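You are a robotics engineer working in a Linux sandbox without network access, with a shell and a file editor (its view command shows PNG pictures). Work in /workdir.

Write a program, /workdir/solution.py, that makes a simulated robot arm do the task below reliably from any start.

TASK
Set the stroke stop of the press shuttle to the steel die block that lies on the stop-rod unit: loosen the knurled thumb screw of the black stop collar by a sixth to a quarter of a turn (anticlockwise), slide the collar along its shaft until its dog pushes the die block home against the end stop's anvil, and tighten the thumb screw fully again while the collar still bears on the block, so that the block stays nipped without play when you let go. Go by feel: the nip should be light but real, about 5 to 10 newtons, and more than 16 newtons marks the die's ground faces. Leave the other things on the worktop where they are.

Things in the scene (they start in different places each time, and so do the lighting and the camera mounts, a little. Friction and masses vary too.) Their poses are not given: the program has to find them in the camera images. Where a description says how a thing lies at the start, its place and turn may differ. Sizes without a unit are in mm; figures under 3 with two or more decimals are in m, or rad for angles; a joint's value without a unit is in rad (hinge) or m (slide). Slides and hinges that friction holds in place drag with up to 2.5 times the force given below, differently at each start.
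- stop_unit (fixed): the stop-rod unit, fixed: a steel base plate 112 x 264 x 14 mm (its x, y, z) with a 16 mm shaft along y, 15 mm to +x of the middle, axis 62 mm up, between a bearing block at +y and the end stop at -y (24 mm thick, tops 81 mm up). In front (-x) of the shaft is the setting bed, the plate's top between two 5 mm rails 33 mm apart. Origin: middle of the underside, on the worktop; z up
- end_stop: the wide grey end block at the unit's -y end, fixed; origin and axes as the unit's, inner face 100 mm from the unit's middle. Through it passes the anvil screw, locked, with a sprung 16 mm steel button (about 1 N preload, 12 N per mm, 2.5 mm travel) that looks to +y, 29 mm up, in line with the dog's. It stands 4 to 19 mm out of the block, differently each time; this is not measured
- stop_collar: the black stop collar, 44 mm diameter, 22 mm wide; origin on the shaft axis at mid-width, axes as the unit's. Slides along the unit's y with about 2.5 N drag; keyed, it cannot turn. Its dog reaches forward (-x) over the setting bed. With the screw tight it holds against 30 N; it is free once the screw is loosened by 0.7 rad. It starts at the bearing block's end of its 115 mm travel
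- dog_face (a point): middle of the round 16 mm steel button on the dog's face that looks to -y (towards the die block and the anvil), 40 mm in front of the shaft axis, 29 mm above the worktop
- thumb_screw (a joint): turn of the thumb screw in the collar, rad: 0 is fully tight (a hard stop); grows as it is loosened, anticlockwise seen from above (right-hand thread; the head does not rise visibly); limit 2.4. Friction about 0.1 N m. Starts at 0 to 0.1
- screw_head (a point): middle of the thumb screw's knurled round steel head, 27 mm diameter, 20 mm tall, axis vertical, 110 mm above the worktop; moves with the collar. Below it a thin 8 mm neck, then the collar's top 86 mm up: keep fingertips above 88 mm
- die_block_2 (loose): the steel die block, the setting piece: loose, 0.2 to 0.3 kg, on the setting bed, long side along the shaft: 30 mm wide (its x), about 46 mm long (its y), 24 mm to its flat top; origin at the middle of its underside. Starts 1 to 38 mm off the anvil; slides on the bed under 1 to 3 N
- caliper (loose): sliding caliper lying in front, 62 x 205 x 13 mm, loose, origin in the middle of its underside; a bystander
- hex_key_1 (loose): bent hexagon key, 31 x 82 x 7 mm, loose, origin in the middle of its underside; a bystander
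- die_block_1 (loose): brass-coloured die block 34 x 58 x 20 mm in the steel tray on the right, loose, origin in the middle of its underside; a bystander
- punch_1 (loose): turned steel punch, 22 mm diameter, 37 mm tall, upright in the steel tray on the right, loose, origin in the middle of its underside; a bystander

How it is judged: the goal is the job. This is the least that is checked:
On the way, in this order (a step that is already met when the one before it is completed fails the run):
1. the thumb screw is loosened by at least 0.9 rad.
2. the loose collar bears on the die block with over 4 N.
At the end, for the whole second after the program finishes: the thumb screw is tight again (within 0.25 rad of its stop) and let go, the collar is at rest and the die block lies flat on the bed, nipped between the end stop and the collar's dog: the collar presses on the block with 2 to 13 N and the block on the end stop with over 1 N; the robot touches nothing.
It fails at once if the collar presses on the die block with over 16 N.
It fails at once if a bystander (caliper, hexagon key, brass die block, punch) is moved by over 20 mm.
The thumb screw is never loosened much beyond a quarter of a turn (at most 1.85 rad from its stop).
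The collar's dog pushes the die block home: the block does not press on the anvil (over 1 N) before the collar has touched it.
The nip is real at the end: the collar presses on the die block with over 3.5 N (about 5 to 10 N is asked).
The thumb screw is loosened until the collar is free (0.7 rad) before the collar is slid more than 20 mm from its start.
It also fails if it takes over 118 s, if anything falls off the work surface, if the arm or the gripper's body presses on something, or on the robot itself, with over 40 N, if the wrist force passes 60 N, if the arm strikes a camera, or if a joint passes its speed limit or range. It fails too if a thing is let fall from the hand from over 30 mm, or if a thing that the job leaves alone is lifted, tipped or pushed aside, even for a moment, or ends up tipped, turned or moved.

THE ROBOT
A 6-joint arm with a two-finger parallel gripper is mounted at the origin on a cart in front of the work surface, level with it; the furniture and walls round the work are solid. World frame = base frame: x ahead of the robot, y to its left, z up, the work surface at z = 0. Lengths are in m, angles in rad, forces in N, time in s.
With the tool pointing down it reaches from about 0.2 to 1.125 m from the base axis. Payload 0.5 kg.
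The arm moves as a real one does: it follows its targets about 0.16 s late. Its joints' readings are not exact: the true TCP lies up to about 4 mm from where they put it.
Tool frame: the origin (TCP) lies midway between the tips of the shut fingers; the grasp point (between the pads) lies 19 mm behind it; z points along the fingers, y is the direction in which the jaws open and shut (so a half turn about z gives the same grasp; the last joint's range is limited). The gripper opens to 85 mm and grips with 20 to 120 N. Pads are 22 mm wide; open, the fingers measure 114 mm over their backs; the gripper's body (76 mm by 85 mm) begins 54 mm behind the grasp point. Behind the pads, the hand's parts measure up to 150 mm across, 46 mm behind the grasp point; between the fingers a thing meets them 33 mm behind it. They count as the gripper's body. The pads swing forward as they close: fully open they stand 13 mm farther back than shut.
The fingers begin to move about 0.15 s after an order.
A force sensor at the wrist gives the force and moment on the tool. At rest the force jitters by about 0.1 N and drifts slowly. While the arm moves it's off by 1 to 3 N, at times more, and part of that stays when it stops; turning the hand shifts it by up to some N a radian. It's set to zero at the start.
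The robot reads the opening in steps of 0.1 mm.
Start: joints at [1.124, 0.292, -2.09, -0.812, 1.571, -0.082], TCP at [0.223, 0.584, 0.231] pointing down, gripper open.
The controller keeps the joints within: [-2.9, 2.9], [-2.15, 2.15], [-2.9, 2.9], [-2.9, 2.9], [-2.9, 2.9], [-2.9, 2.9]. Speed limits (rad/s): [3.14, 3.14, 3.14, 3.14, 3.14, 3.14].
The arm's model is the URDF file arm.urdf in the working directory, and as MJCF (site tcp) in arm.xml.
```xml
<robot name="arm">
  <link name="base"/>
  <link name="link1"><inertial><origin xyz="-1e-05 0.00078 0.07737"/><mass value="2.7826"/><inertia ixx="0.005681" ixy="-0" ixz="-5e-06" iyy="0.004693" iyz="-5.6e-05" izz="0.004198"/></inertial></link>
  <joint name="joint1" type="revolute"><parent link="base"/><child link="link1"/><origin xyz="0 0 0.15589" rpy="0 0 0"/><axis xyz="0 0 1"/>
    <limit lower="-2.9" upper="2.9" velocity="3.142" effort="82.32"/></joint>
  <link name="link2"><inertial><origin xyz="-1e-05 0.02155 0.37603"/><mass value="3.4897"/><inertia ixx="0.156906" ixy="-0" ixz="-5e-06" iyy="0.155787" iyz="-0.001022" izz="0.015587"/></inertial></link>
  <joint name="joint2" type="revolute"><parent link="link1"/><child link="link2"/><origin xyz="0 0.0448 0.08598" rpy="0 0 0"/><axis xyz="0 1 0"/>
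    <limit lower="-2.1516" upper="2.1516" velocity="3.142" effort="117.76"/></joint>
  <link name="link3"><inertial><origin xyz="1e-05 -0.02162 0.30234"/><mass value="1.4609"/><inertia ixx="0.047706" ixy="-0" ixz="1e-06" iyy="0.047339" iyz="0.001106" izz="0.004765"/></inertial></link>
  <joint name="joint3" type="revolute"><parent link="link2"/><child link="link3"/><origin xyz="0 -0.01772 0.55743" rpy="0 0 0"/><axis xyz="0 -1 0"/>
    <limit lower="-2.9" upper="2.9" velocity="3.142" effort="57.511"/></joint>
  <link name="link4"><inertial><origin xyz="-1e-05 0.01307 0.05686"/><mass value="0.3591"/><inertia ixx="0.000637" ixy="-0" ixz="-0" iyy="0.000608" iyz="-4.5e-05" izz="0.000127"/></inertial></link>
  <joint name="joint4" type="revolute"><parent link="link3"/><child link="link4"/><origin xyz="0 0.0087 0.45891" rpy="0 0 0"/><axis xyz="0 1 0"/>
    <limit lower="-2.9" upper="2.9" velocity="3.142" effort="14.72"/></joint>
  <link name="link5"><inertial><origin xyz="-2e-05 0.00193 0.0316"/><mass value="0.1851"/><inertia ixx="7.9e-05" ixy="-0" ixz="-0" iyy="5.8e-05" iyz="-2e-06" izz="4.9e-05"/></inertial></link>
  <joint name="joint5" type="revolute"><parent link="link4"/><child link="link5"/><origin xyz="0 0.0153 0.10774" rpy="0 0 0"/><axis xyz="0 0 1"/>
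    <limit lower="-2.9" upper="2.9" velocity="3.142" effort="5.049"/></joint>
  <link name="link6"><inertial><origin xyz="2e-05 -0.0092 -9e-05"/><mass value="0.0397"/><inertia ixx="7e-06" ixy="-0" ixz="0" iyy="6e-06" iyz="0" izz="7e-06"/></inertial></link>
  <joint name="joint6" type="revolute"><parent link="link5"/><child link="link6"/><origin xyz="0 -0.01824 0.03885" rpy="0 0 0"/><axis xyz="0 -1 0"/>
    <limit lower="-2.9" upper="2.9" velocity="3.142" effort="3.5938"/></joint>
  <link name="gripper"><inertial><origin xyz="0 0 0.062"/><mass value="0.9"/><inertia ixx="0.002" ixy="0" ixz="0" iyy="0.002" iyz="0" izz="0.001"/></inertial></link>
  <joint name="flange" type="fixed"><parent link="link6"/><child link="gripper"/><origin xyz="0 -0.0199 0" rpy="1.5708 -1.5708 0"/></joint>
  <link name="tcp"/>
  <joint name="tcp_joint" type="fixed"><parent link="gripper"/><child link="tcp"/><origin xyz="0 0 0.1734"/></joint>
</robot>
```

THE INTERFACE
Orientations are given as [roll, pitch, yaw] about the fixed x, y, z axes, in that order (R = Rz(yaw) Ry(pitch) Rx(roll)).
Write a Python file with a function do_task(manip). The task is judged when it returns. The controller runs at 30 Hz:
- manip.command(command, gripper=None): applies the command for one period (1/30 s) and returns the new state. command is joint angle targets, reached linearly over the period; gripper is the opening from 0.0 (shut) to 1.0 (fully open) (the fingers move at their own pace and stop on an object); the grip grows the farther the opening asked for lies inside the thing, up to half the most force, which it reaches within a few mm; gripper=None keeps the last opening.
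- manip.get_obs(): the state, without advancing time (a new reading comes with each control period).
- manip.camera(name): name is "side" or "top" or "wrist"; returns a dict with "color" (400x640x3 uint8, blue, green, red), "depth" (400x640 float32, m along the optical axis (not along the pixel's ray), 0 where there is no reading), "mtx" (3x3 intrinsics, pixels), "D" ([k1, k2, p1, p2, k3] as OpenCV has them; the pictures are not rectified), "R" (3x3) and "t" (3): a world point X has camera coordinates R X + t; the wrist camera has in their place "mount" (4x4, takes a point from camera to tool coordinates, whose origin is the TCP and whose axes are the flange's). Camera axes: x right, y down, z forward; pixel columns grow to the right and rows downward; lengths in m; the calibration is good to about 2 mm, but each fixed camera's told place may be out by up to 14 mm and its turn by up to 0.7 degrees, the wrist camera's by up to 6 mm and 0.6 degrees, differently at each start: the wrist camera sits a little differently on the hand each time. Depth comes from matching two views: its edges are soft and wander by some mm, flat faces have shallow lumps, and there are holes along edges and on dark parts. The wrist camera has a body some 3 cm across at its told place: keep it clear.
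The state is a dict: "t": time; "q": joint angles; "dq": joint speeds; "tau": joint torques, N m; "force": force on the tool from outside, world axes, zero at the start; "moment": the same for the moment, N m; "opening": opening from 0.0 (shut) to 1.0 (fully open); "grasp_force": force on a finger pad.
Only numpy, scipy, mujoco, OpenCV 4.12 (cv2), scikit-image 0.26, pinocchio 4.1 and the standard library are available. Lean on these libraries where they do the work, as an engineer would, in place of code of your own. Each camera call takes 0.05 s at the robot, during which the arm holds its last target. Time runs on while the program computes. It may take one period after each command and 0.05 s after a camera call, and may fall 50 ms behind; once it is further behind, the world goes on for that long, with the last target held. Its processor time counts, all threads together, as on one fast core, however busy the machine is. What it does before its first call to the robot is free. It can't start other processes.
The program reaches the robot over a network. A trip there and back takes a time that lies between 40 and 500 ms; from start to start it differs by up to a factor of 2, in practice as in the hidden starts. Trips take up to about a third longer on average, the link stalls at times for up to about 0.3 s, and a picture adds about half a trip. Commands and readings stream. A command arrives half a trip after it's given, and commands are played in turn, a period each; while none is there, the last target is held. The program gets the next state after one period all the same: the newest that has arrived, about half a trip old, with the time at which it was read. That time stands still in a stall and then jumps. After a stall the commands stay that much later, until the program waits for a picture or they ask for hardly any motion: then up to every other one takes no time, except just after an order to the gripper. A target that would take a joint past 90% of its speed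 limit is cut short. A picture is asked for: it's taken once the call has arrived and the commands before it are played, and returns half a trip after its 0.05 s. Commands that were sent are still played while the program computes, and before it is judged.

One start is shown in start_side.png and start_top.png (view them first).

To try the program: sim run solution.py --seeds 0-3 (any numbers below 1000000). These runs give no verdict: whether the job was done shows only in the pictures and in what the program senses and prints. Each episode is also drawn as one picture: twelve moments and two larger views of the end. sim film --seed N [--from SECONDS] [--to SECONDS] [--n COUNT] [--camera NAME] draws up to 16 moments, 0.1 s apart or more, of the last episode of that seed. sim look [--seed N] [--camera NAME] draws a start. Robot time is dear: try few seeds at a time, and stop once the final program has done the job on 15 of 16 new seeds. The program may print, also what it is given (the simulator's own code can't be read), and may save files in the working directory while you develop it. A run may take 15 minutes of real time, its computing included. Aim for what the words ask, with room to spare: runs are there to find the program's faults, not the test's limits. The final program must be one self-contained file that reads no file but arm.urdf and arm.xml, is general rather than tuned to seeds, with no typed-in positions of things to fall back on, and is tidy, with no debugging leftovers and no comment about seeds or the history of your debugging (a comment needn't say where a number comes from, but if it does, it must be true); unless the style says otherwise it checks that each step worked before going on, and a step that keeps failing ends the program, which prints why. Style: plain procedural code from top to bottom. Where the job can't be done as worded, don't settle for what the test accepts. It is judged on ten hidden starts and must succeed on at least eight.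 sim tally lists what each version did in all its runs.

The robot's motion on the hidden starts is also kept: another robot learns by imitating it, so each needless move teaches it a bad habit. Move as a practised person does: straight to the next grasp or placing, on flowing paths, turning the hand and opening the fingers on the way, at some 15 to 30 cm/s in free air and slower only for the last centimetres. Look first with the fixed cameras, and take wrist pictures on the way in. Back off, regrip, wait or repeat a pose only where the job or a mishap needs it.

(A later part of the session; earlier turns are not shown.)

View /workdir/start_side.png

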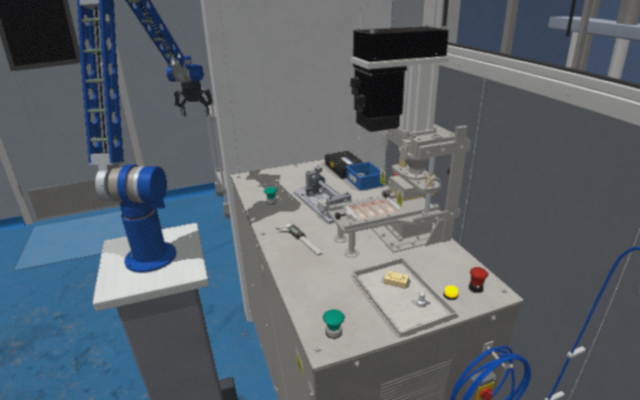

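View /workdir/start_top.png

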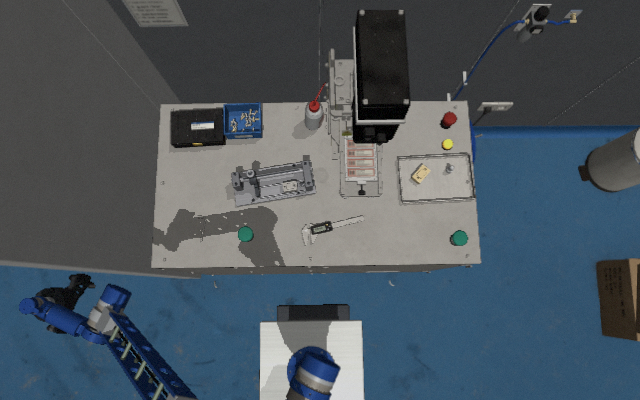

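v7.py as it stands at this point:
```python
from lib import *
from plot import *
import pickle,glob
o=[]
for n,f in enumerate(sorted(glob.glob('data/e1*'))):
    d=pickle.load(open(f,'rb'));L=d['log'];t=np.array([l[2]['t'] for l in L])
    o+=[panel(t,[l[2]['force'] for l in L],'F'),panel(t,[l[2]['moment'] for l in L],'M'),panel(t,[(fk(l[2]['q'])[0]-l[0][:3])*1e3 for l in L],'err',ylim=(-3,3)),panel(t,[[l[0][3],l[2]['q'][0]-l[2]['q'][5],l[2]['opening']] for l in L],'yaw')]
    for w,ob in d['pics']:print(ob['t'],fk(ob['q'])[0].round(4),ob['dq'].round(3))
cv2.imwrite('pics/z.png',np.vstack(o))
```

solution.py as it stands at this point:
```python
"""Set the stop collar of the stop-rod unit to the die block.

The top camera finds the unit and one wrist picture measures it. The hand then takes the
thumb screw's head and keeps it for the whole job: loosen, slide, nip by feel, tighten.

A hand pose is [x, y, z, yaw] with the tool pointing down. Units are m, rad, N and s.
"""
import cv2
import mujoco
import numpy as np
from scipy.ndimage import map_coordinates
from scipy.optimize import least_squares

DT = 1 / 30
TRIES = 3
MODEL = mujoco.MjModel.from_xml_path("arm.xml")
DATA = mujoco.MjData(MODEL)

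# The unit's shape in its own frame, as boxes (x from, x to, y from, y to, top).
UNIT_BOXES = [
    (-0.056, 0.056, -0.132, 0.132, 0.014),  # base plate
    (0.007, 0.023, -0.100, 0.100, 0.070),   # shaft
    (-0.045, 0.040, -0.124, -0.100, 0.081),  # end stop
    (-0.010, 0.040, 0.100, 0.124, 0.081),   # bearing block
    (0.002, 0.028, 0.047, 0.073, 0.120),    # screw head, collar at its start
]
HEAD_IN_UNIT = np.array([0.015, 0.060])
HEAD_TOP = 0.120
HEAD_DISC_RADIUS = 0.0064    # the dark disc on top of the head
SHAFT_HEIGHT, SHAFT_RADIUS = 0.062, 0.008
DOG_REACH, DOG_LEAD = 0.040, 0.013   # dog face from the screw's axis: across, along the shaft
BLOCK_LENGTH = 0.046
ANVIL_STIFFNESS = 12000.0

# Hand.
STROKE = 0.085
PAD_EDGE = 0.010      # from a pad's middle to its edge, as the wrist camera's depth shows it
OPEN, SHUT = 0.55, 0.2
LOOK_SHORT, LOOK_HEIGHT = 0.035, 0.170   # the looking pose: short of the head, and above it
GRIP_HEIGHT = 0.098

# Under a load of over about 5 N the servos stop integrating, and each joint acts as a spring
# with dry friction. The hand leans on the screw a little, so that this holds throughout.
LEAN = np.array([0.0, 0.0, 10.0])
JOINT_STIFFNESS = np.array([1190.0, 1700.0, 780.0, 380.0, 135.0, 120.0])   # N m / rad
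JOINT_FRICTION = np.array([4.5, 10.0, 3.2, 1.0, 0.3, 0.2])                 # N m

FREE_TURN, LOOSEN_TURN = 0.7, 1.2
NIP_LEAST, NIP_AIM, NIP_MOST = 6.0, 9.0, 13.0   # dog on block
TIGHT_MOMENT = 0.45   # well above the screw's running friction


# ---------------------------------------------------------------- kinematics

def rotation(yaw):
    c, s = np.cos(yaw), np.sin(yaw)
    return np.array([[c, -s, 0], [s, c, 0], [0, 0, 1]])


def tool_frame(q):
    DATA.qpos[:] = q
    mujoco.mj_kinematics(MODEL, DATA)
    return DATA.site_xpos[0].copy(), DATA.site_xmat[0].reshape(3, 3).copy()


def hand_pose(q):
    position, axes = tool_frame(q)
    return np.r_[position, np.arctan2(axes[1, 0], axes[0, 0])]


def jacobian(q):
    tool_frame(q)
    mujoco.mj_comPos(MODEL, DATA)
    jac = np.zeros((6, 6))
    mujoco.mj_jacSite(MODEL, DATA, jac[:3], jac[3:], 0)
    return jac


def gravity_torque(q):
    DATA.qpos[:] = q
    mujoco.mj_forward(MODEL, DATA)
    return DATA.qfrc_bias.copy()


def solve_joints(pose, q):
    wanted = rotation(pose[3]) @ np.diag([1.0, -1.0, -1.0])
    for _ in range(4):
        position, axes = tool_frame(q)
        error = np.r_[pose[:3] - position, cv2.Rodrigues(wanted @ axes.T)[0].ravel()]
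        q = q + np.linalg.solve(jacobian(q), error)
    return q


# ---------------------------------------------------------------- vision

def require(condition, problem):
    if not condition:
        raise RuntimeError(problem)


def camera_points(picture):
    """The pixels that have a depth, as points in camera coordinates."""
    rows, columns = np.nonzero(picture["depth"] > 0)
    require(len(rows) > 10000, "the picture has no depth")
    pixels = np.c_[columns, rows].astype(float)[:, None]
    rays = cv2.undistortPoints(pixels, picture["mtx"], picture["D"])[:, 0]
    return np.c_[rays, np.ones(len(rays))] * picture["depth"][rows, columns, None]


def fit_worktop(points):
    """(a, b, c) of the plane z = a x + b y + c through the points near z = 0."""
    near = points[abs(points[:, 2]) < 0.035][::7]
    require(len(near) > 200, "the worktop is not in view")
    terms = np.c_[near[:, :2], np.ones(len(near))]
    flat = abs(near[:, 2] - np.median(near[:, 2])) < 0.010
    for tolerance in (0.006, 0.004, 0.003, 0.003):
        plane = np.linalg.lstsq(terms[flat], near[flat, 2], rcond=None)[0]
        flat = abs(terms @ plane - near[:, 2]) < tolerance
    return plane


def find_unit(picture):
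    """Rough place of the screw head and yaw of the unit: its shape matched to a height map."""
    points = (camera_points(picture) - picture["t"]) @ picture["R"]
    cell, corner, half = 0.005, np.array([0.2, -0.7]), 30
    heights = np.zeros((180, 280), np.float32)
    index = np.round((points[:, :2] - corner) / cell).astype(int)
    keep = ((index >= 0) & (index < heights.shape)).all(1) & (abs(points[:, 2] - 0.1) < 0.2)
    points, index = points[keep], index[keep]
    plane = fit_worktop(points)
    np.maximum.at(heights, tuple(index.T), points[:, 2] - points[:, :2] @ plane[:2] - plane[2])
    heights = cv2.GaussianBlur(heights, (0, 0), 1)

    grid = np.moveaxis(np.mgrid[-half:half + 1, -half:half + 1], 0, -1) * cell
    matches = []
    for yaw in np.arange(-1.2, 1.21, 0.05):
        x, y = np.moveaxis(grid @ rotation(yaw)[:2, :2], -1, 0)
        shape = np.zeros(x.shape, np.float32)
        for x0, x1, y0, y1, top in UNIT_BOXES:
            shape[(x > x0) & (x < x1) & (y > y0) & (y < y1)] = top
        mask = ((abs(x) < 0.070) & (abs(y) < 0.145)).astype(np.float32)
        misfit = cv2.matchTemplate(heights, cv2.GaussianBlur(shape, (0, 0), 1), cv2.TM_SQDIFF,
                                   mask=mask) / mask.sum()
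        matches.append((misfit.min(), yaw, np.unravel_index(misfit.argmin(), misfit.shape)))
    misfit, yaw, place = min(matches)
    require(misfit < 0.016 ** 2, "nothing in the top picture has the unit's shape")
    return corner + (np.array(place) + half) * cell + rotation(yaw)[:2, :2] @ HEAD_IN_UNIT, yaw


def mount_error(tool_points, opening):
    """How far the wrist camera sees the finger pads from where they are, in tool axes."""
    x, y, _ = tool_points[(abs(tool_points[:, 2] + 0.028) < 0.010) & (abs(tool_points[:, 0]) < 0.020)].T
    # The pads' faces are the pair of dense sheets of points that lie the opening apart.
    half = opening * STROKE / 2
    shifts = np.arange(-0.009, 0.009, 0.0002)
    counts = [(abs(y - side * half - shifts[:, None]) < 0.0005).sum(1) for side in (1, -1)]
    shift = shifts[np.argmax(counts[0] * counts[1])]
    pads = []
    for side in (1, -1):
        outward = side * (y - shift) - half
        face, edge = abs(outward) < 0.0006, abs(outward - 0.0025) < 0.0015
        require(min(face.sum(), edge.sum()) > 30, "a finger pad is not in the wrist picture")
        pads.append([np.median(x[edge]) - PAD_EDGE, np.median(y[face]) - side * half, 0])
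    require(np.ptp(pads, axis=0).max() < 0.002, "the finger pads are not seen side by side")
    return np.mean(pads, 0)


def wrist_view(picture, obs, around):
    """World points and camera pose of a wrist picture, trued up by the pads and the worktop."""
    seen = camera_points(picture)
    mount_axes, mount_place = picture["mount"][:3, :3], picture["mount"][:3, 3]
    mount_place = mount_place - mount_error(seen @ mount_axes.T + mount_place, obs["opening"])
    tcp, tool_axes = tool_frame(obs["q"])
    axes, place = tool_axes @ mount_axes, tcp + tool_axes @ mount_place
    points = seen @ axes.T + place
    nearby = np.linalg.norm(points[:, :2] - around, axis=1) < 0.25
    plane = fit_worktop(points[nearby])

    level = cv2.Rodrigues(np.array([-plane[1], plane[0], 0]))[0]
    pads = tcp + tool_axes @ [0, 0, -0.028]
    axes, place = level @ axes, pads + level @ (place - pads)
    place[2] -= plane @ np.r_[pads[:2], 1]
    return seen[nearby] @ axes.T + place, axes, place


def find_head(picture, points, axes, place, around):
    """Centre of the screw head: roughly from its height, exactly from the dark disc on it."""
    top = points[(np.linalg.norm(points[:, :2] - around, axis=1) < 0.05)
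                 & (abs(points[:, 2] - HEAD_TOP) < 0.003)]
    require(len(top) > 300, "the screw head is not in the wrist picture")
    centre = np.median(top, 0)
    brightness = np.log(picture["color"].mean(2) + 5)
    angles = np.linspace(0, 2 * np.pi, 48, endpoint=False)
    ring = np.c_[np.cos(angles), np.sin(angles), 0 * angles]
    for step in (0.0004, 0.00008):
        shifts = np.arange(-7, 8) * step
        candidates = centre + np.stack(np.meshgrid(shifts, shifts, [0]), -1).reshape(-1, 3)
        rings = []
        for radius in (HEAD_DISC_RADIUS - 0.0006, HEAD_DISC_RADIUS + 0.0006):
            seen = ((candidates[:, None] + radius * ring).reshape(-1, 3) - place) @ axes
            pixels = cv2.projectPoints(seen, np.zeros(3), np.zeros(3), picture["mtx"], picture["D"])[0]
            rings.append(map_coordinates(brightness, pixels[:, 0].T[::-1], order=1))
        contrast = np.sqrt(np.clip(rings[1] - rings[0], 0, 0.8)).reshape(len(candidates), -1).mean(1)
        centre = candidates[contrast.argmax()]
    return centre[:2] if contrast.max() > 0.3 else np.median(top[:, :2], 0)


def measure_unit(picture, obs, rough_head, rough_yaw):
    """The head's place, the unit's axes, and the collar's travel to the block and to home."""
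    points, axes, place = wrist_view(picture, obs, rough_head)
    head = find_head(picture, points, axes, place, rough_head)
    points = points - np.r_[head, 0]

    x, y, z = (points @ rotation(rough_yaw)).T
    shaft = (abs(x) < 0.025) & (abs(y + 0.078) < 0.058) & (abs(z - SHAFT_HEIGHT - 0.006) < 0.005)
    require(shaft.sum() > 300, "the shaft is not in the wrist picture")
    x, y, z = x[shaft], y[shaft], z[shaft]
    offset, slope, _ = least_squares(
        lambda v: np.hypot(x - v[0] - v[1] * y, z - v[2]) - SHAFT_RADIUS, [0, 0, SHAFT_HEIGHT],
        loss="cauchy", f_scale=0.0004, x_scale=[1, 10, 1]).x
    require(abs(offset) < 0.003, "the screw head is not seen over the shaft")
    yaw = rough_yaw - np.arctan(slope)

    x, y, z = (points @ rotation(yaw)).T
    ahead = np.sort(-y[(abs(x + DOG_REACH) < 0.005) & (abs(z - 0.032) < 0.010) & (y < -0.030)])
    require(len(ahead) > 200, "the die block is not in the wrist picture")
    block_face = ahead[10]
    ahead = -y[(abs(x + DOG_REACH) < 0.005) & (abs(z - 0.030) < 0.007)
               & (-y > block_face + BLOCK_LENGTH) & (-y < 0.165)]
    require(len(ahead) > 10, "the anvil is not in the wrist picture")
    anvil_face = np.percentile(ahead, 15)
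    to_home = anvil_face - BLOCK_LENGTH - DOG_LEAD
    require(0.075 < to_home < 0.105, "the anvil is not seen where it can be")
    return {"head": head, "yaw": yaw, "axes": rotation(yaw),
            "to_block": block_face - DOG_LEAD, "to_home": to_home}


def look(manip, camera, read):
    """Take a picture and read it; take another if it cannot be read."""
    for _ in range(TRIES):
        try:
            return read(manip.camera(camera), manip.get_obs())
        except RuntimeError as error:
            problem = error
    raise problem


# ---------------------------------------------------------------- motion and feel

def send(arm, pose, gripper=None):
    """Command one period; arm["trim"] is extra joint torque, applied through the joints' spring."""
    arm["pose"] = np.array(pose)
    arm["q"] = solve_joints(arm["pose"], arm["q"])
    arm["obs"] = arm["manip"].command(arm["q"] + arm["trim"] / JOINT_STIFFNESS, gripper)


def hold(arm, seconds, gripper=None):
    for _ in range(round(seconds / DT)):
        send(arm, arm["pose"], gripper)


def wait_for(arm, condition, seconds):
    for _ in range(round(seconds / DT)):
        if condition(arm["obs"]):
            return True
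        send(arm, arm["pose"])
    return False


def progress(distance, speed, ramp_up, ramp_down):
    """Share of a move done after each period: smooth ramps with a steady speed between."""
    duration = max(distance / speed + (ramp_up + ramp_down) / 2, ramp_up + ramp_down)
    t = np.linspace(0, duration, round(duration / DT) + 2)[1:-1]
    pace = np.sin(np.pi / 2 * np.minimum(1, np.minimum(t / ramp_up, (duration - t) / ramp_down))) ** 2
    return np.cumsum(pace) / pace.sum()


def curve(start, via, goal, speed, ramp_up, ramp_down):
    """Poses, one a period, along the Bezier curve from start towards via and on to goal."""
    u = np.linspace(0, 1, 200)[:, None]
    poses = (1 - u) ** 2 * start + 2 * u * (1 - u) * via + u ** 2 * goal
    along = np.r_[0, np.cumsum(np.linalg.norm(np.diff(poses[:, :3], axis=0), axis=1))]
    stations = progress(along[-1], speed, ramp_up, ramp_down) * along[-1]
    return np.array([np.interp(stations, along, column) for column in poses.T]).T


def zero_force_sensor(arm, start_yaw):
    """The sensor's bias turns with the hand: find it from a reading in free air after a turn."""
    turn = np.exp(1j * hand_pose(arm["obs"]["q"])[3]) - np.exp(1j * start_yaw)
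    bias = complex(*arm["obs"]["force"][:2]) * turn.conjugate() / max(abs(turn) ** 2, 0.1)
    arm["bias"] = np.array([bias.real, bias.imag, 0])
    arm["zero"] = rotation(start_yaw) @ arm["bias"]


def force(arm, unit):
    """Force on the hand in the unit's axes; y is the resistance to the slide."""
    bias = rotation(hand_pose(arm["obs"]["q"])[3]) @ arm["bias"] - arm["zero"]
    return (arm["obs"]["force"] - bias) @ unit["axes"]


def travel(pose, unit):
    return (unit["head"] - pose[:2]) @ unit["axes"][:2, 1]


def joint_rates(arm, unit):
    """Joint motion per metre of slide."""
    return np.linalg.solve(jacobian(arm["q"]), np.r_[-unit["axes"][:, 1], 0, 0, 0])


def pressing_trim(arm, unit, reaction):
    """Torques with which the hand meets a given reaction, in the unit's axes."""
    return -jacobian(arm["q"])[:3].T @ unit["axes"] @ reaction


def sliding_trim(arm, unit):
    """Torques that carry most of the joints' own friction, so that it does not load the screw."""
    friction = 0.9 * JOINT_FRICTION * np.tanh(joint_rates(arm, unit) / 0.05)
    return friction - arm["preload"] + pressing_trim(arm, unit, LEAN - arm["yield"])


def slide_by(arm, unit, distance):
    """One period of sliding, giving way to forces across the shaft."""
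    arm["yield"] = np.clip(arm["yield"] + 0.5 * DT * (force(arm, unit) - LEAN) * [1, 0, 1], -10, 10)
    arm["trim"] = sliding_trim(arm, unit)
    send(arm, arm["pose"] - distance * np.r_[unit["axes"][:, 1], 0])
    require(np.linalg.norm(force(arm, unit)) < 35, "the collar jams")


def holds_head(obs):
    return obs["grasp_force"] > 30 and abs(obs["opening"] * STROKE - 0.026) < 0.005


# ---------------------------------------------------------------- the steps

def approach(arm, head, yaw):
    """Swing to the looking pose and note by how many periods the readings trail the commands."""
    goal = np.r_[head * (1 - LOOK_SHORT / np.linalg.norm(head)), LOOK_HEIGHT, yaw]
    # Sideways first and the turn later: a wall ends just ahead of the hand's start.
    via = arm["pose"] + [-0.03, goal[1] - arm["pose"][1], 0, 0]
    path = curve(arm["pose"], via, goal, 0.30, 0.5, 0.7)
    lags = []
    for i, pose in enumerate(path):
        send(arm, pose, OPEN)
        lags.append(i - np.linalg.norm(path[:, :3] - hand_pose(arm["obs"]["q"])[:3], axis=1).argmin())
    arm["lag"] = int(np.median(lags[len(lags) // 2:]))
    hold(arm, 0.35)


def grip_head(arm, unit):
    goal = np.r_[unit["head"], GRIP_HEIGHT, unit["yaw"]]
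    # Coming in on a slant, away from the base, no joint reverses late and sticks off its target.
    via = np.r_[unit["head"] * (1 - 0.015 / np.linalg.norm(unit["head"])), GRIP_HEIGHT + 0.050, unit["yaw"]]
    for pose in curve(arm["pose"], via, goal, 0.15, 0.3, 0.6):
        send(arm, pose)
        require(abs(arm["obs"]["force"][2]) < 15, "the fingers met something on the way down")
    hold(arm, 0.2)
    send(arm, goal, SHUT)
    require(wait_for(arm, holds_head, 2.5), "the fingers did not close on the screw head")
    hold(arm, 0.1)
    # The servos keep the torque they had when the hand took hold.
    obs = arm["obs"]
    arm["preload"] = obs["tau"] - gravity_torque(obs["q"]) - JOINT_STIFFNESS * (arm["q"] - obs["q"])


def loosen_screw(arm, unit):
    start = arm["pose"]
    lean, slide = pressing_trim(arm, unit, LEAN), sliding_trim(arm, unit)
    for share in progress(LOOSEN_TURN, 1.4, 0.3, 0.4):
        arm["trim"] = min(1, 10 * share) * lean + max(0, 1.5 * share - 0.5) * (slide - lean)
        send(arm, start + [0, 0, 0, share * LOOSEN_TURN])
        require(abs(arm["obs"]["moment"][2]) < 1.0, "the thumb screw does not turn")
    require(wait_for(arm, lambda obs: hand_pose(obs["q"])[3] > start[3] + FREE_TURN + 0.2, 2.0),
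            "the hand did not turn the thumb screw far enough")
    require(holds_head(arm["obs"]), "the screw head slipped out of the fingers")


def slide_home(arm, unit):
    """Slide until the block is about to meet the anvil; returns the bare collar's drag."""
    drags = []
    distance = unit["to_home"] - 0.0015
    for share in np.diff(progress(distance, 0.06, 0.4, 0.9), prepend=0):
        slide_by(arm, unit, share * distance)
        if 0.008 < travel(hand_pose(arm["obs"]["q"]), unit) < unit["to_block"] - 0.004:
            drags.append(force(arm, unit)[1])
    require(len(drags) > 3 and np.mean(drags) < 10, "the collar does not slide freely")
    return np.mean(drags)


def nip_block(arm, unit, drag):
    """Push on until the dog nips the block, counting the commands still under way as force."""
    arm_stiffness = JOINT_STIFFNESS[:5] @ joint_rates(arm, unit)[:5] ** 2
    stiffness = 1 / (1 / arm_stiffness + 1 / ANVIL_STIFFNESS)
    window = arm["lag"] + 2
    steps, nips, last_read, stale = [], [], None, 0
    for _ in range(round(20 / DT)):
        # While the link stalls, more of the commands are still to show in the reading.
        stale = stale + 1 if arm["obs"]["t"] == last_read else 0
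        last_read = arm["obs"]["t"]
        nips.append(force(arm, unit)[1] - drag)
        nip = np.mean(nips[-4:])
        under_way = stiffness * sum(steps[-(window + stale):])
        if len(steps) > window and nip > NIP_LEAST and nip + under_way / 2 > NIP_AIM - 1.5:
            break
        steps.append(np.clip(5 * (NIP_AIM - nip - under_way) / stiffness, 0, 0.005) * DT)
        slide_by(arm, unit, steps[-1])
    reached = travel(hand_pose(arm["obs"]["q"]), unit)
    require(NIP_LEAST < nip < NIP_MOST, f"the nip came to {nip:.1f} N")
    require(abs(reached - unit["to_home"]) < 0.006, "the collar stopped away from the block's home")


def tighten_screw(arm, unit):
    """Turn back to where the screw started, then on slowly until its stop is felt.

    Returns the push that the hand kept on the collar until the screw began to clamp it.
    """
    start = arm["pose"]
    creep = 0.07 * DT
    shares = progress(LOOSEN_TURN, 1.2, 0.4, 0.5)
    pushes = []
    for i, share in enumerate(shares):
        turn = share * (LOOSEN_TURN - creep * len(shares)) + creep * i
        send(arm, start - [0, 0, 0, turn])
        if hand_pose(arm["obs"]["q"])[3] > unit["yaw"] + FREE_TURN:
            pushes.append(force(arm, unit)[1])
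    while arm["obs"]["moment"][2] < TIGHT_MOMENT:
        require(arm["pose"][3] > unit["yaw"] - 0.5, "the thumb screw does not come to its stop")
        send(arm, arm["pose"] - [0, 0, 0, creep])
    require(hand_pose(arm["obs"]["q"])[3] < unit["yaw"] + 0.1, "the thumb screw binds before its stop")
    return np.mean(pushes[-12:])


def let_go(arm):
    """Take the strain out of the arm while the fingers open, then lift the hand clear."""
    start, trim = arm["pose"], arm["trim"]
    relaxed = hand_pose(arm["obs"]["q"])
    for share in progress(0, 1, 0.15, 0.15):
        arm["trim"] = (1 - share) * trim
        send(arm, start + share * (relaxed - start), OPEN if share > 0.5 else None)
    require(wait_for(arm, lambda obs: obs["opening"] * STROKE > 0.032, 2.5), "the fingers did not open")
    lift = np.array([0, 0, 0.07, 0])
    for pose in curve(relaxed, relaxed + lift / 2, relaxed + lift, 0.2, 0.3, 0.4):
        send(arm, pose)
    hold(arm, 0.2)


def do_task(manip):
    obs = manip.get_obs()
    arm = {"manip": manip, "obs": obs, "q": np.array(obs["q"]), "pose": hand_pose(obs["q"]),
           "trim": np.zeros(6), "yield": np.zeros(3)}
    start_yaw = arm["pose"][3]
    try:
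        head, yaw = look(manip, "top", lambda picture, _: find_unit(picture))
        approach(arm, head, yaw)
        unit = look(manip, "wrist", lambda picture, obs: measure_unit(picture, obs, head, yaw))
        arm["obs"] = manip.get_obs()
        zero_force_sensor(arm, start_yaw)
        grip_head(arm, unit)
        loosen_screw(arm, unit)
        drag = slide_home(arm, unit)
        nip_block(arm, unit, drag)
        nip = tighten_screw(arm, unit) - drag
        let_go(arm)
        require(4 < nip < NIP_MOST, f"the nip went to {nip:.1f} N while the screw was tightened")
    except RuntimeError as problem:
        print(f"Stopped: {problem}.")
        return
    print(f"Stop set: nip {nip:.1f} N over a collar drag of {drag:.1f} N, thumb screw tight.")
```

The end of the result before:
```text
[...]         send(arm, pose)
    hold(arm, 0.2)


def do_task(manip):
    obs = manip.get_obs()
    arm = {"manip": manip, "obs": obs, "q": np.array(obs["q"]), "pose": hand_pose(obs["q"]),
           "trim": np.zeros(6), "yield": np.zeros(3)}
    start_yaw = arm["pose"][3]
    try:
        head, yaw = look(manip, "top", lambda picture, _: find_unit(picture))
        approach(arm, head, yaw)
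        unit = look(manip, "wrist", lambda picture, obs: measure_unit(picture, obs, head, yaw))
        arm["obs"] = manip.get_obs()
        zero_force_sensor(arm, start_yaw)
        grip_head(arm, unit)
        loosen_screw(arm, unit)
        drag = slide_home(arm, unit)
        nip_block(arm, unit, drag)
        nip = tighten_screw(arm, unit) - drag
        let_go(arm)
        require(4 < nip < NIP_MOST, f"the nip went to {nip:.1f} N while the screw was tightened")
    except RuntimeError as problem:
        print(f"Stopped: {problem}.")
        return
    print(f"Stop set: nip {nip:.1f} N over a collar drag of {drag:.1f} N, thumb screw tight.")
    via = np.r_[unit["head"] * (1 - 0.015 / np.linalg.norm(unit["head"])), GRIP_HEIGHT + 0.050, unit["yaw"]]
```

```bash
cd /workdir; cat > t5.py <<'E'
from solution import *
import pickle,glob
o=[]
for f in sorted(glob.glob('data/r_*')):
    d=pickle.load(open(f,'rb'));res=[]
    for i,(_,w,ob) in enumerate(d['pics'][1:]):
        T=camera_points(w)@w['mount'][:3,:3].T+w['mount'][:3,3];bad=False
        try:res.append((mount_error(T,ob['opening'])[:2]*1e3).round(2).tolist())
        except RuntimeError as e:res.append('BAD');bad=True
        if (bad or (i==0 and len(d['pics'])>4)) and len(o)<6:
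            im=np.zeros((300,1000,3),'u1');im[::50]=70;im[:,::50]=70
            for x,y,z in T[(abs(T[:,2]+.028)<.01)&(abs(T[:,0])<.02)]:cv2.circle(im,(int(500+y*1e4),int(150-x*1e4)),1,(255,255,255))
            cv2.putText(im,f'{f} {i} {bad} {ob["opening"]:.3f}',(300,290),0,.5,(0,255,255));o.append(im)
    print(f[-8:],res)
if o:cv2.imwrite('pics/z.png',np.vstack(o))
E
python3 t5.py
```

View /workdir/pics/z.png

```text
2419.pkl [[-2.79, 0.05], [-2.72, 0.07]]
2658.pkl [[-0.62, -4.74], [-0.59, -4.77]]
0883.pkl [[2.04, -0.57], [2.06, -0.49]]
0977.pkl [[-0.54, -4.79], [-0.6, -4.74]]
6284.pkl [[1.6, -0.66], [1.71, -0.68]]
9843.pkl [[-3.33, 0.83], [-3.38, 0.8]]
9887.pkl [[-2.39, -4.39], [-2.42, -4.41]]
0105.pkl [[1.28, 2.2], [1.26, 2.23]]
0954.pkl [[3.44, -1.1], [3.47, -1.1]]
2181.pkl [[-0.74, -4.76], [-0.84, -4.71], [-0.26, -4.76], 'BAD', [-0.78, -4.7], [-0.72, -4.69], 'BAD', [-0.43, -4.78], 'BAD']
2752.pkl [[4.39, 3.44], [4.34, 3.43], [4.38, 3.43], [4.4, 3.47], [4.37, 3.48], [4.41, 3.41], [4.41, 3.47], [4.37, 3.38], [4.38, 3.48]]
```

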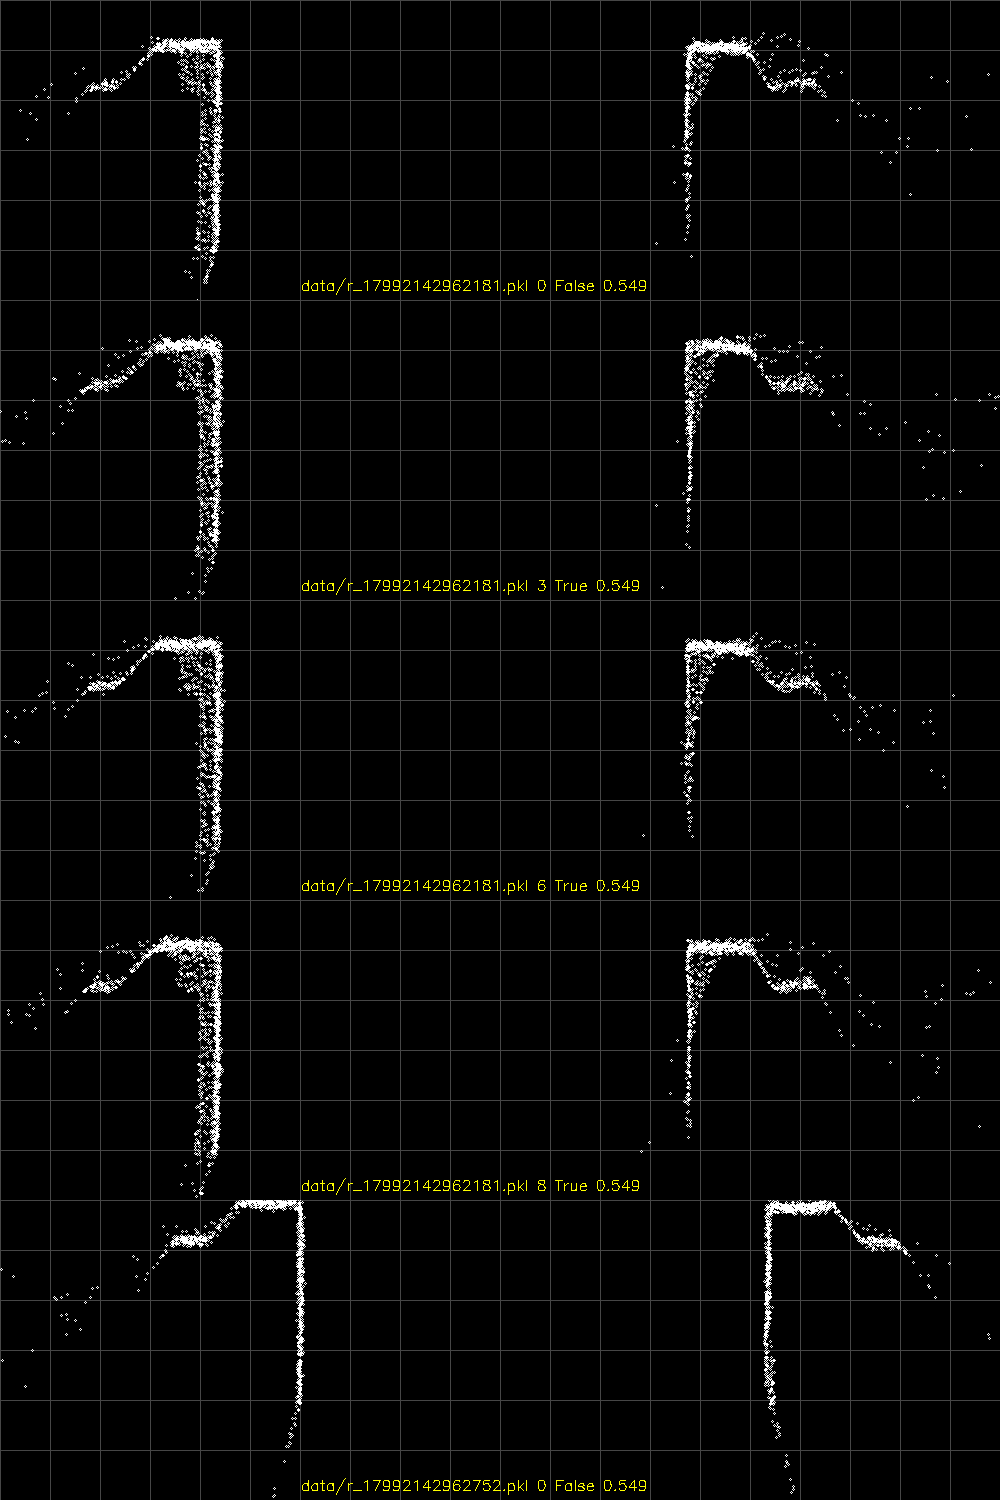

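```bash
cd /workdir; python3 - <<'E'
s=open('solution.py').read()
def rep(a,b):
    global s
    assert s.count(a)==1,a
    s=s.replace(a,b)
rep('''        face, edge = abs(outward) < 0.0006, abs(outward - 0.0025) < 0.0015
        require(min(face.sum(), edge.sum()) > 30, "a finger pad is not in the wrist picture")
        pads.append([np.median(x[edge]) - PAD_EDGE, np.median(y[face]) - side * half, 0])
''','''        face = y[abs(outward) < 0.0006] - side * half
        edge = x[abs(outward - 0.0035) < 0.002] - PAD_EDGE
        require(min(len(face), len(edge)) > 30, "a finger pad is not in the wrist picture")
        sheets = abs(edge - edge[:, None]) < 0.0007
        pads.append([np.median(edge[sheets[sheets.sum(1).argmax()]]), np.median(face), 0])
''')
rep('''    via = np.r_[unit["head"] * (1 - 0.015 / np.linalg.norm(unit["head"])), GRIP_HEIGHT + 0.050, unit["yaw"]]
''','''    via = np.r_[short_of(unit["head"], 0.015), GRIP_HEIGHT + 0.050, unit["yaw"]]
''')
rep("head * (1 - LOOK_SHORT / np.linalg.norm(head))","short_of(head, LOOK_SHORT)")
rep('''def zero_force_sensor''','''def short_of(place, distance):
    """The point that lies the given distance nearer to the robot's base."""
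    return place * (1 - distance / np.linalg.norm(place))


def zero_force_sensor''')
rep('''def hold(arm, seconds, gripper=None):
    for _ in range(round(seconds / DT)):
        send(arm, arm["pose"], gripper)''','''def hold(arm, seconds):
    for _ in range(round(seconds / DT)):
        send(arm, arm["pose"])''')
open('solution.py','w').write(s)
E
python3 t5.py; python3 - <<'E'
from solution import *
import pickle,glob
for f in sorted(glob.glob('data/r_*'))[2:]:
    d=pickle.load(open(f,'rb'));m=d['marks'];u=m['measure_unit'][2];L=d['log']
    P=np.array([hand_pose(l[2]['q']) for l in L]);yaw=P[:,3]-u['yaw'];z=(P[:,:2]-u['head'])@u['axes'][:2,:2]@[1e3,1e3j];n=np.arange(len(L))
    i0=m['grip_head'][1]+5;i2=np.argmax((yaw<1.19)&(n>m['tighten_screw'][0]))-2;i3=np.argmax((yaw<.02)&(n>i2));e2=(z[i2]-z[i3])/(1-np.exp(1j*(yaw[i2]-yaw[i3])))
    v=measure_unit(*d['pics'][1][1:],*m['find_unit'][2]);sh=(v['head']-u['head'])@u['axes'][:2,0]*1e3
    print(f[-8:],'ecc then %.2f  with new fit %.2f'%(e2.real,e2.real-sh))
    if len(d['pics'])>4:
        out=[]
        for _,w,ob in d['pics'][2:]:
            a=hand_pose(ob['q'])[:2];pts,ax,pc=wrist_view(w,ob,a);out.append((round(ob['t'],1),round(float(travel(find_head(w,pts,ax,pc,a),u))*1e3,2)))
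        print(out)
E
```

```text
2419.pkl [[-2.74, 0.05], [-2.7, 0.07]]
2658.pkl [[-0.6, -4.74], [-0.56, -4.77]]
0883.pkl [[2.11, -0.57], [2.11, -0.49]]
0977.pkl [[-0.54, -4.79], [-0.57, -4.74]]
6284.pkl [[2.74, -0.66], [2.79, -0.68]]
9843.pkl [[-3.14, 0.83], [-3.16, 0.8]]
9887.pkl [[-2.0, -4.39], [-2.0, -4.41]]
0105.pkl [[1.34, 2.2], [1.28, 2.23]]
0954.pkl [[3.5, -1.1], [3.55, -1.1]]
2181.pkl [[0.36, -4.76], [0.37, -4.71], [0.38, -4.76], [0.46, -4.7], [0.33, -4.7], [0.43, -4.69], [0.4, -4.71], [0.37, -4.78], [0.37, -4.7]]
2752.pkl [[4.46, 3.44], [4.39, 3.43], [4.41, 3.43], [4.51, 3.47], [4.38, 3.48], [4.46, 3.41], [4.5, 3.47], [4.46, 3.38], [4.43, 3.48]]
0883.pkl ecc then -0.61  with new fit -0.06
0977.pkl ecc then -0.04  with new fit 0.47
6284.pkl ecc then -1.50  with new fit 0.14
9843.pkl ecc then -0.94  with new fit -0.26
9887.pkl ecc then -1.30  with new fit -0.42
0105.pkl ecc then -0.73  with new fit -0.17
0954.pkl ecc then -0.89  with new fit -0.33
2181.pkl ecc then -1.24  with new fit -0.14
[(19.2, 87.86), (20.0, 87.97), (20.8, 87.87), (21.6, 87.95), (22.4, 87.92), (23.1, 87.95), (23.9, 87.93), (24.7, 87.94)]
2752.pkl ecc then 0.29  with new fit 0.35
[(17.3, 82.44), (17.9, 82.32), (18.5, 82.27), (19.0, 82.35), (19.6, 82.36), (20.2, 82.3), (20.8, 82.42), (21.4, 82.3)]
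```

```bash
cd /workdir; sim run solution.py --seeds 100-105
```

```text
seed 100: ran (17.63 s, 0.29 s of it while the program computed)
  peaks (forces smoothed over 0.04 s; joint_speed as a share of its limit): {'wrist_N': 14.93, 'joint_speed': 0.42}
  printed:
    Stop set: nip 6.8 N over a collar drag of 2.7 N, thumb screw tight.
seed 101: ran (18.18 s, 0.28 s of it while the program computed)
  peaks (forces smoothed over 0.04 s; joint_speed as a share of its limit): {'wrist_N': 15.04, 'joint_speed': 0.42}
  printed:
    Stop set: nip 7.1 N over a collar drag of 2.8 N, thumb screw tight.
seed 102: ran (20.19 s, 0.28 s of it while the program computed)
  peaks (forces smoothed over 0.04 s; joint_speed as a share of its limit): {'wrist_N': 14.0, 'joint_speed': 0.42}
  printed:
    Stop set: nip 7.1 N over a collar drag of 2.9 N, thumb screw tight.
seed 103: ran (20.65 s, 0.27 s of it while the program computed)
  peaks (forces smoothed over 0.04 s; joint_speed as a share of its limit): {'wrist_N': 17.31, 'joint_speed': 0.42}
  printed:
    Stop set: nip 7.4 N over a collar drag of 2.9 N, thumb screw tight.
seed 104: ran (20.65 s, 0.23 s of it while the program computed)
  peaks (forces smoothed over 0.04 s; joint_speed as a share of its limit): {'wrist_N': 15.03, 'joint_speed': 0.42}
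  printed:
    Stop set: nip 7.0 N over a collar drag of 2.8 N, thumb screw tight.
seed 105: ran (18.34 s, 0.28 s of it while the program computed)
  peaks (forces smoothed over 0.04 s; joint_speed as a share of its limit): {'wrist_N': 14.7, 'joint_speed': 0.42}
  printed:
    Stop set: nip 7.1 N over a collar drag of 2.7 N, thumb screw tight.
seed 100 drawn, picture: /workdir/pics/film_24_100.png
seed 101 drawn, picture: /workdir/pics/film_24_101.png
seed 102 drawn, picture: /workdir/pics/film_24_102.png
seed 103 drawn, picture: /workdir/pics/film_24_103.png
seed 104 drawn, picture: /workdir/pics/film_24_104.png
seed 105 drawn, picture: /workdir/pics/film_24_105.png
6 run
```

```bash
cd /workdir; sim run solution.py --seeds 106-110 | grep -v drawn; sim run solution.py --seeds 111-115 | grep -v drawn; python3 - <<'E'
import cv2,glob,numpy as np
ims=[]
for s in range(100,116):
    a=cv2.imread(glob.glob(f'pics/film_*_{s}.png')[0])[675:];b=cv2.resize(a[130:340,90:450],None,fx=1.3,fy=1.3,interpolation=cv2.INTER_CUBIC);cv2.putText(b,str(s),(5,20),0,.7,(0,0,255),2);ims.append(b)
cv2.imwrite('pics/z.png',np.vstack([np.hstack(ims[i:i+4]) for i in range(0,16,4)]))
E
sim tally solution.py
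```

View /workdir/pics/z.png

```text
seed 106: ran (18.61 s, 0.31 s of it while the program computed)
  peaks (forces smoothed over 0.04 s; joint_speed as a share of its limit): {'wrist_N': 14.09, 'joint_speed': 0.42}
  printed:
    Stop set: nip 7.1 N over a collar drag of 2.9 N, thumb screw tight.
seed 107: ran (21.25 s, 0.3 s of it while the program computed)
  peaks (forces smoothed over 0.04 s; joint_speed as a share of its limit): {'wrist_N': 16.16, 'joint_speed': 0.42}
  printed:
    Stop set: nip 6.8 N over a collar drag of 2.9 N, thumb screw tight.
seed 108: ran (20.9 s, 0.29 s of it while the program computed)
  peaks (forces smoothed over 0.04 s; joint_speed as a share of its limit): {'wrist_N': 17.16, 'joint_speed': 0.42}
  printed:
    Stop set: nip 6.0 N over a collar drag of 2.8 N, thumb screw tight.
seed 109: ran (20.72 s, 0.28 s of it while the program computed)
  peaks (forces smoothed over 0.04 s; joint_speed as a share of its limit): {'wrist_N': 16.77, 'joint_speed': 0.42}
  printed:
    Stop set: nip 6.1 N over a collar drag of 2.8 N, thumb screw tight.
seed 110: ran (20.68 s, 0.33 s of it while the program computed)
  peaks (forces smoothed over 0.04 s; joint_speed as a share of its limit): {'wrist_N': 16.93, 'joint_speed': 0.41}
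  printed:
    Stop set: nip 6.6 N over a collar drag of 2.9 N, thumb screw tight.
5 run
seed 111: ran (18.85 s, 0.3 s of it while the program computed)
  peaks (forces smoothed over 0.04 s; joint_speed as a share of its limit): {'wrist_N': 28.4, 'joint_speed': 0.41}
  printed:
    Stop set: nip 7.5 N over a collar drag of 2.7 N, thumb screw tight.
seed 112: ran (20.42 s, 0.29 s of it while the program computed)
  peaks (forces smoothed over 0.04 s; joint_speed as a share of its limit): {'wrist_N': 14.69, 'joint_speed': 0.41}
  printed:
    Stop set: nip 6.7 N over a collar drag of 2.9 N, thumb screw tight.
seed 113: ran (20.65 s, 0.28 s of it while the program computed)
  peaks (forces smoothed over 0.04 s; joint_speed as a share of its limit): {'wrist_N': 14.49, 'joint_speed': 0.42}
  printed:
    Stop set: nip 7.2 N over a collar drag of 3.0 N, thumb screw tight.
seed 114: ran (19.7 s, 0.27 s of it while the program computed)
  peaks (forces smoothed over 0.04 s; joint_speed as a share of its limit): {'wrist_N': 16.22, 'joint_speed': 0.41}
  printed:
    Stop set: nip 6.4 N over a collar drag of 3.0 N, thumb screw tight.
seed 115: ran (18.97 s, 0.27 s of it while the program computed)
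  peaks (forces smoothed over 0.04 s; joint_speed as a share of its limit): {'wrist_N': 15.55, 'joint_speed': 0.42}
  printed:
    Stop set: nip 6.8 N over a collar drag of 2.9 N, thumb screw tight.
5 run
version 1, grab.py: 4 runs, on seeds 0-3; peak wrist force 0 N, highest fall 0 mm, largest shift of a thing to be left alone 0 mm
version 2, exp1.py: 2 runs, on seeds 1-2; peak wrist force 1 N, highest fall 0 mm, largest shift of a thing to be left alone 0 mm
version 3, exp2.py: 1 runs, on seeds 2; peak wrist force 30 N, highest fall 0 mm, largest shift of a thing to be left alone 0 mm
version 4, dev.py: 9 runs, on seeds 1-4,10-13; peak wrist force 42 N, highest fall 0 mm, largest shift of a thing to be left alone 0 mm
version 5, dev2.py: 2 runs, on seeds 31,40; peak wrist force 19 N, highest fall 0 mm, largest shift of a thing to be left alone 0 mm
version 6, solution.py as it stands: 16 runs, on seeds 100-115; peak wrist force 28 N, highest fall 0 mm, largest shift of a thing to be left alone 0 mm
```

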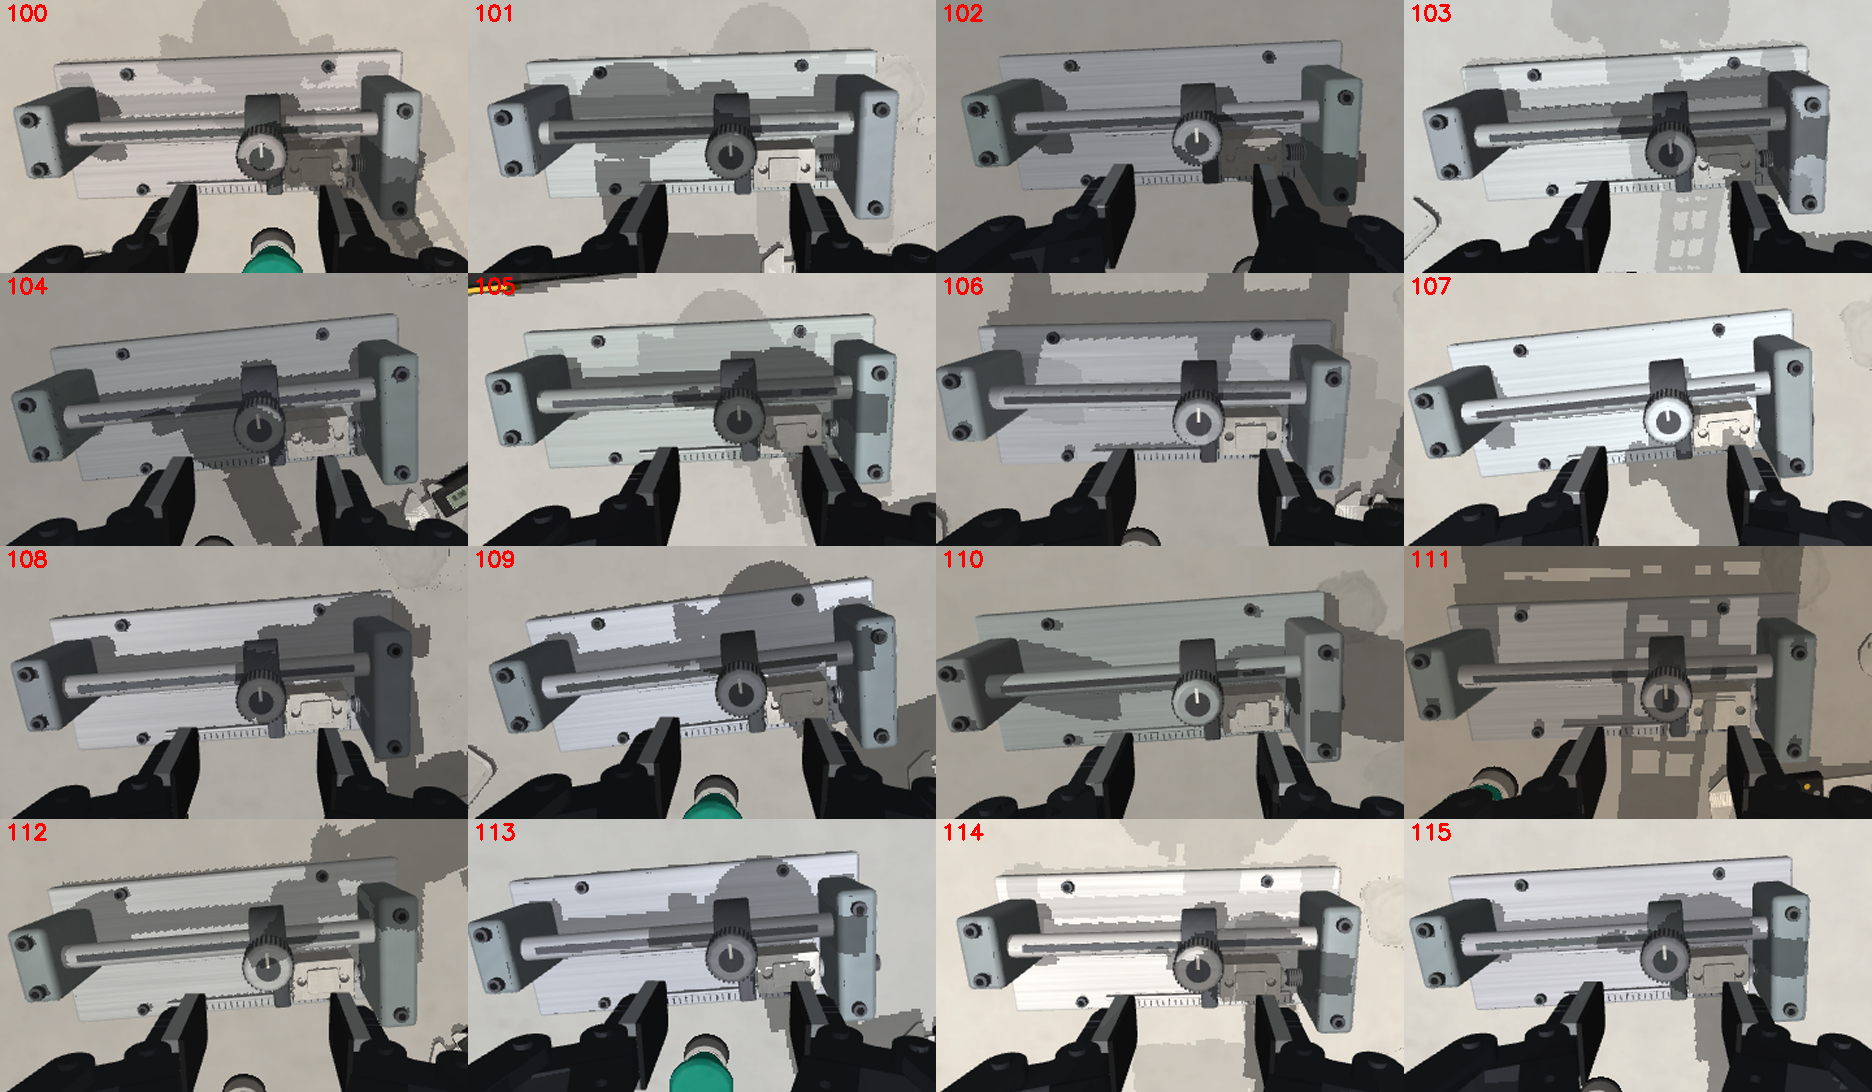

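```bash
cd /workdir; sim film --seed 111 --from 4 --to 18 --n 16 --camera wrist | tee f.txt; cp $(grep -o '/workdir/pics/[^ ]*png' f.txt | tail -1) pics/z.png; mkdir -p scratch; mv v*.py t?.py exp?.py dev*.py grab.py lib.py plot.py show.py looks.txt f.txt data scratch/; ls
```

View /workdir/pics/z.png

```text
picture: /workdir/pics/part_0_111.png
arm.urdf
arm.xml
pics
scratch
solution.py
start_side.png
start_top.png
```

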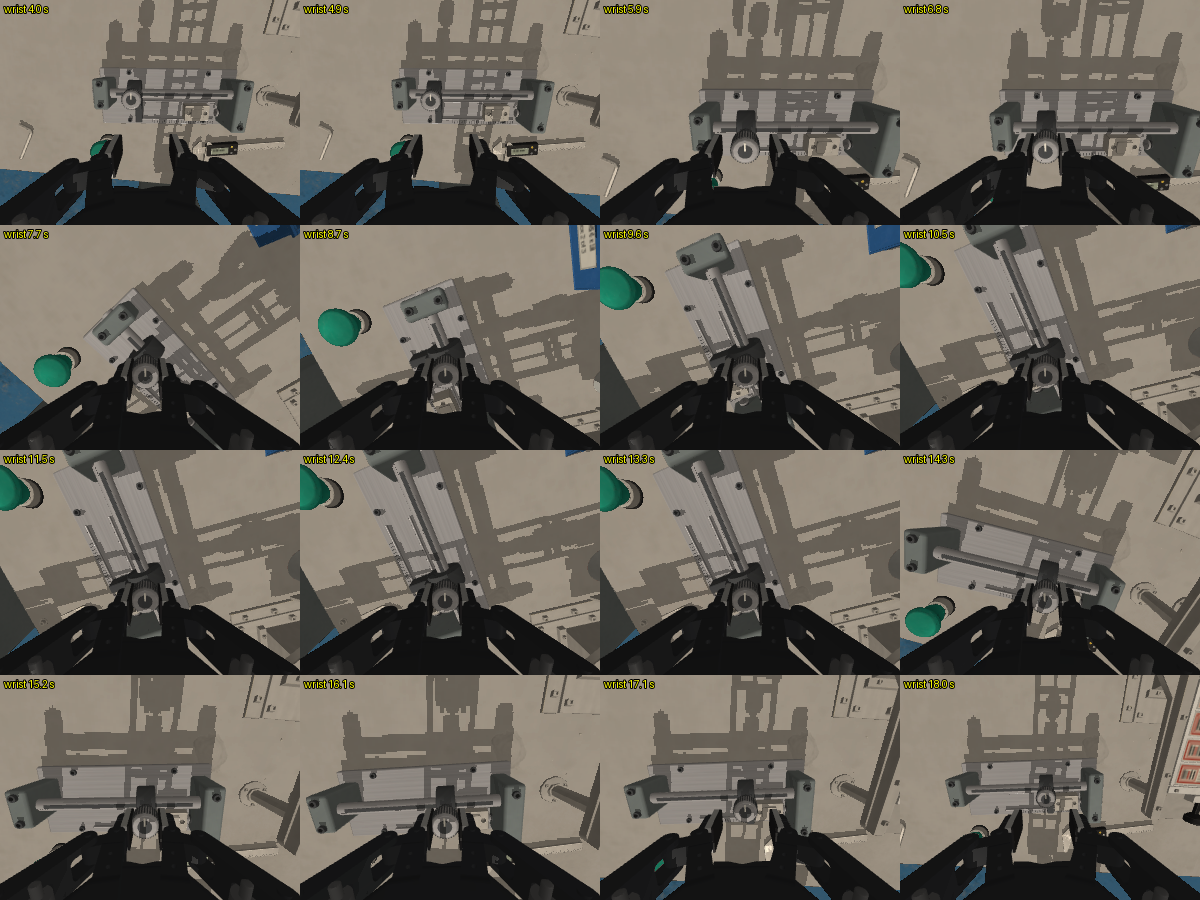

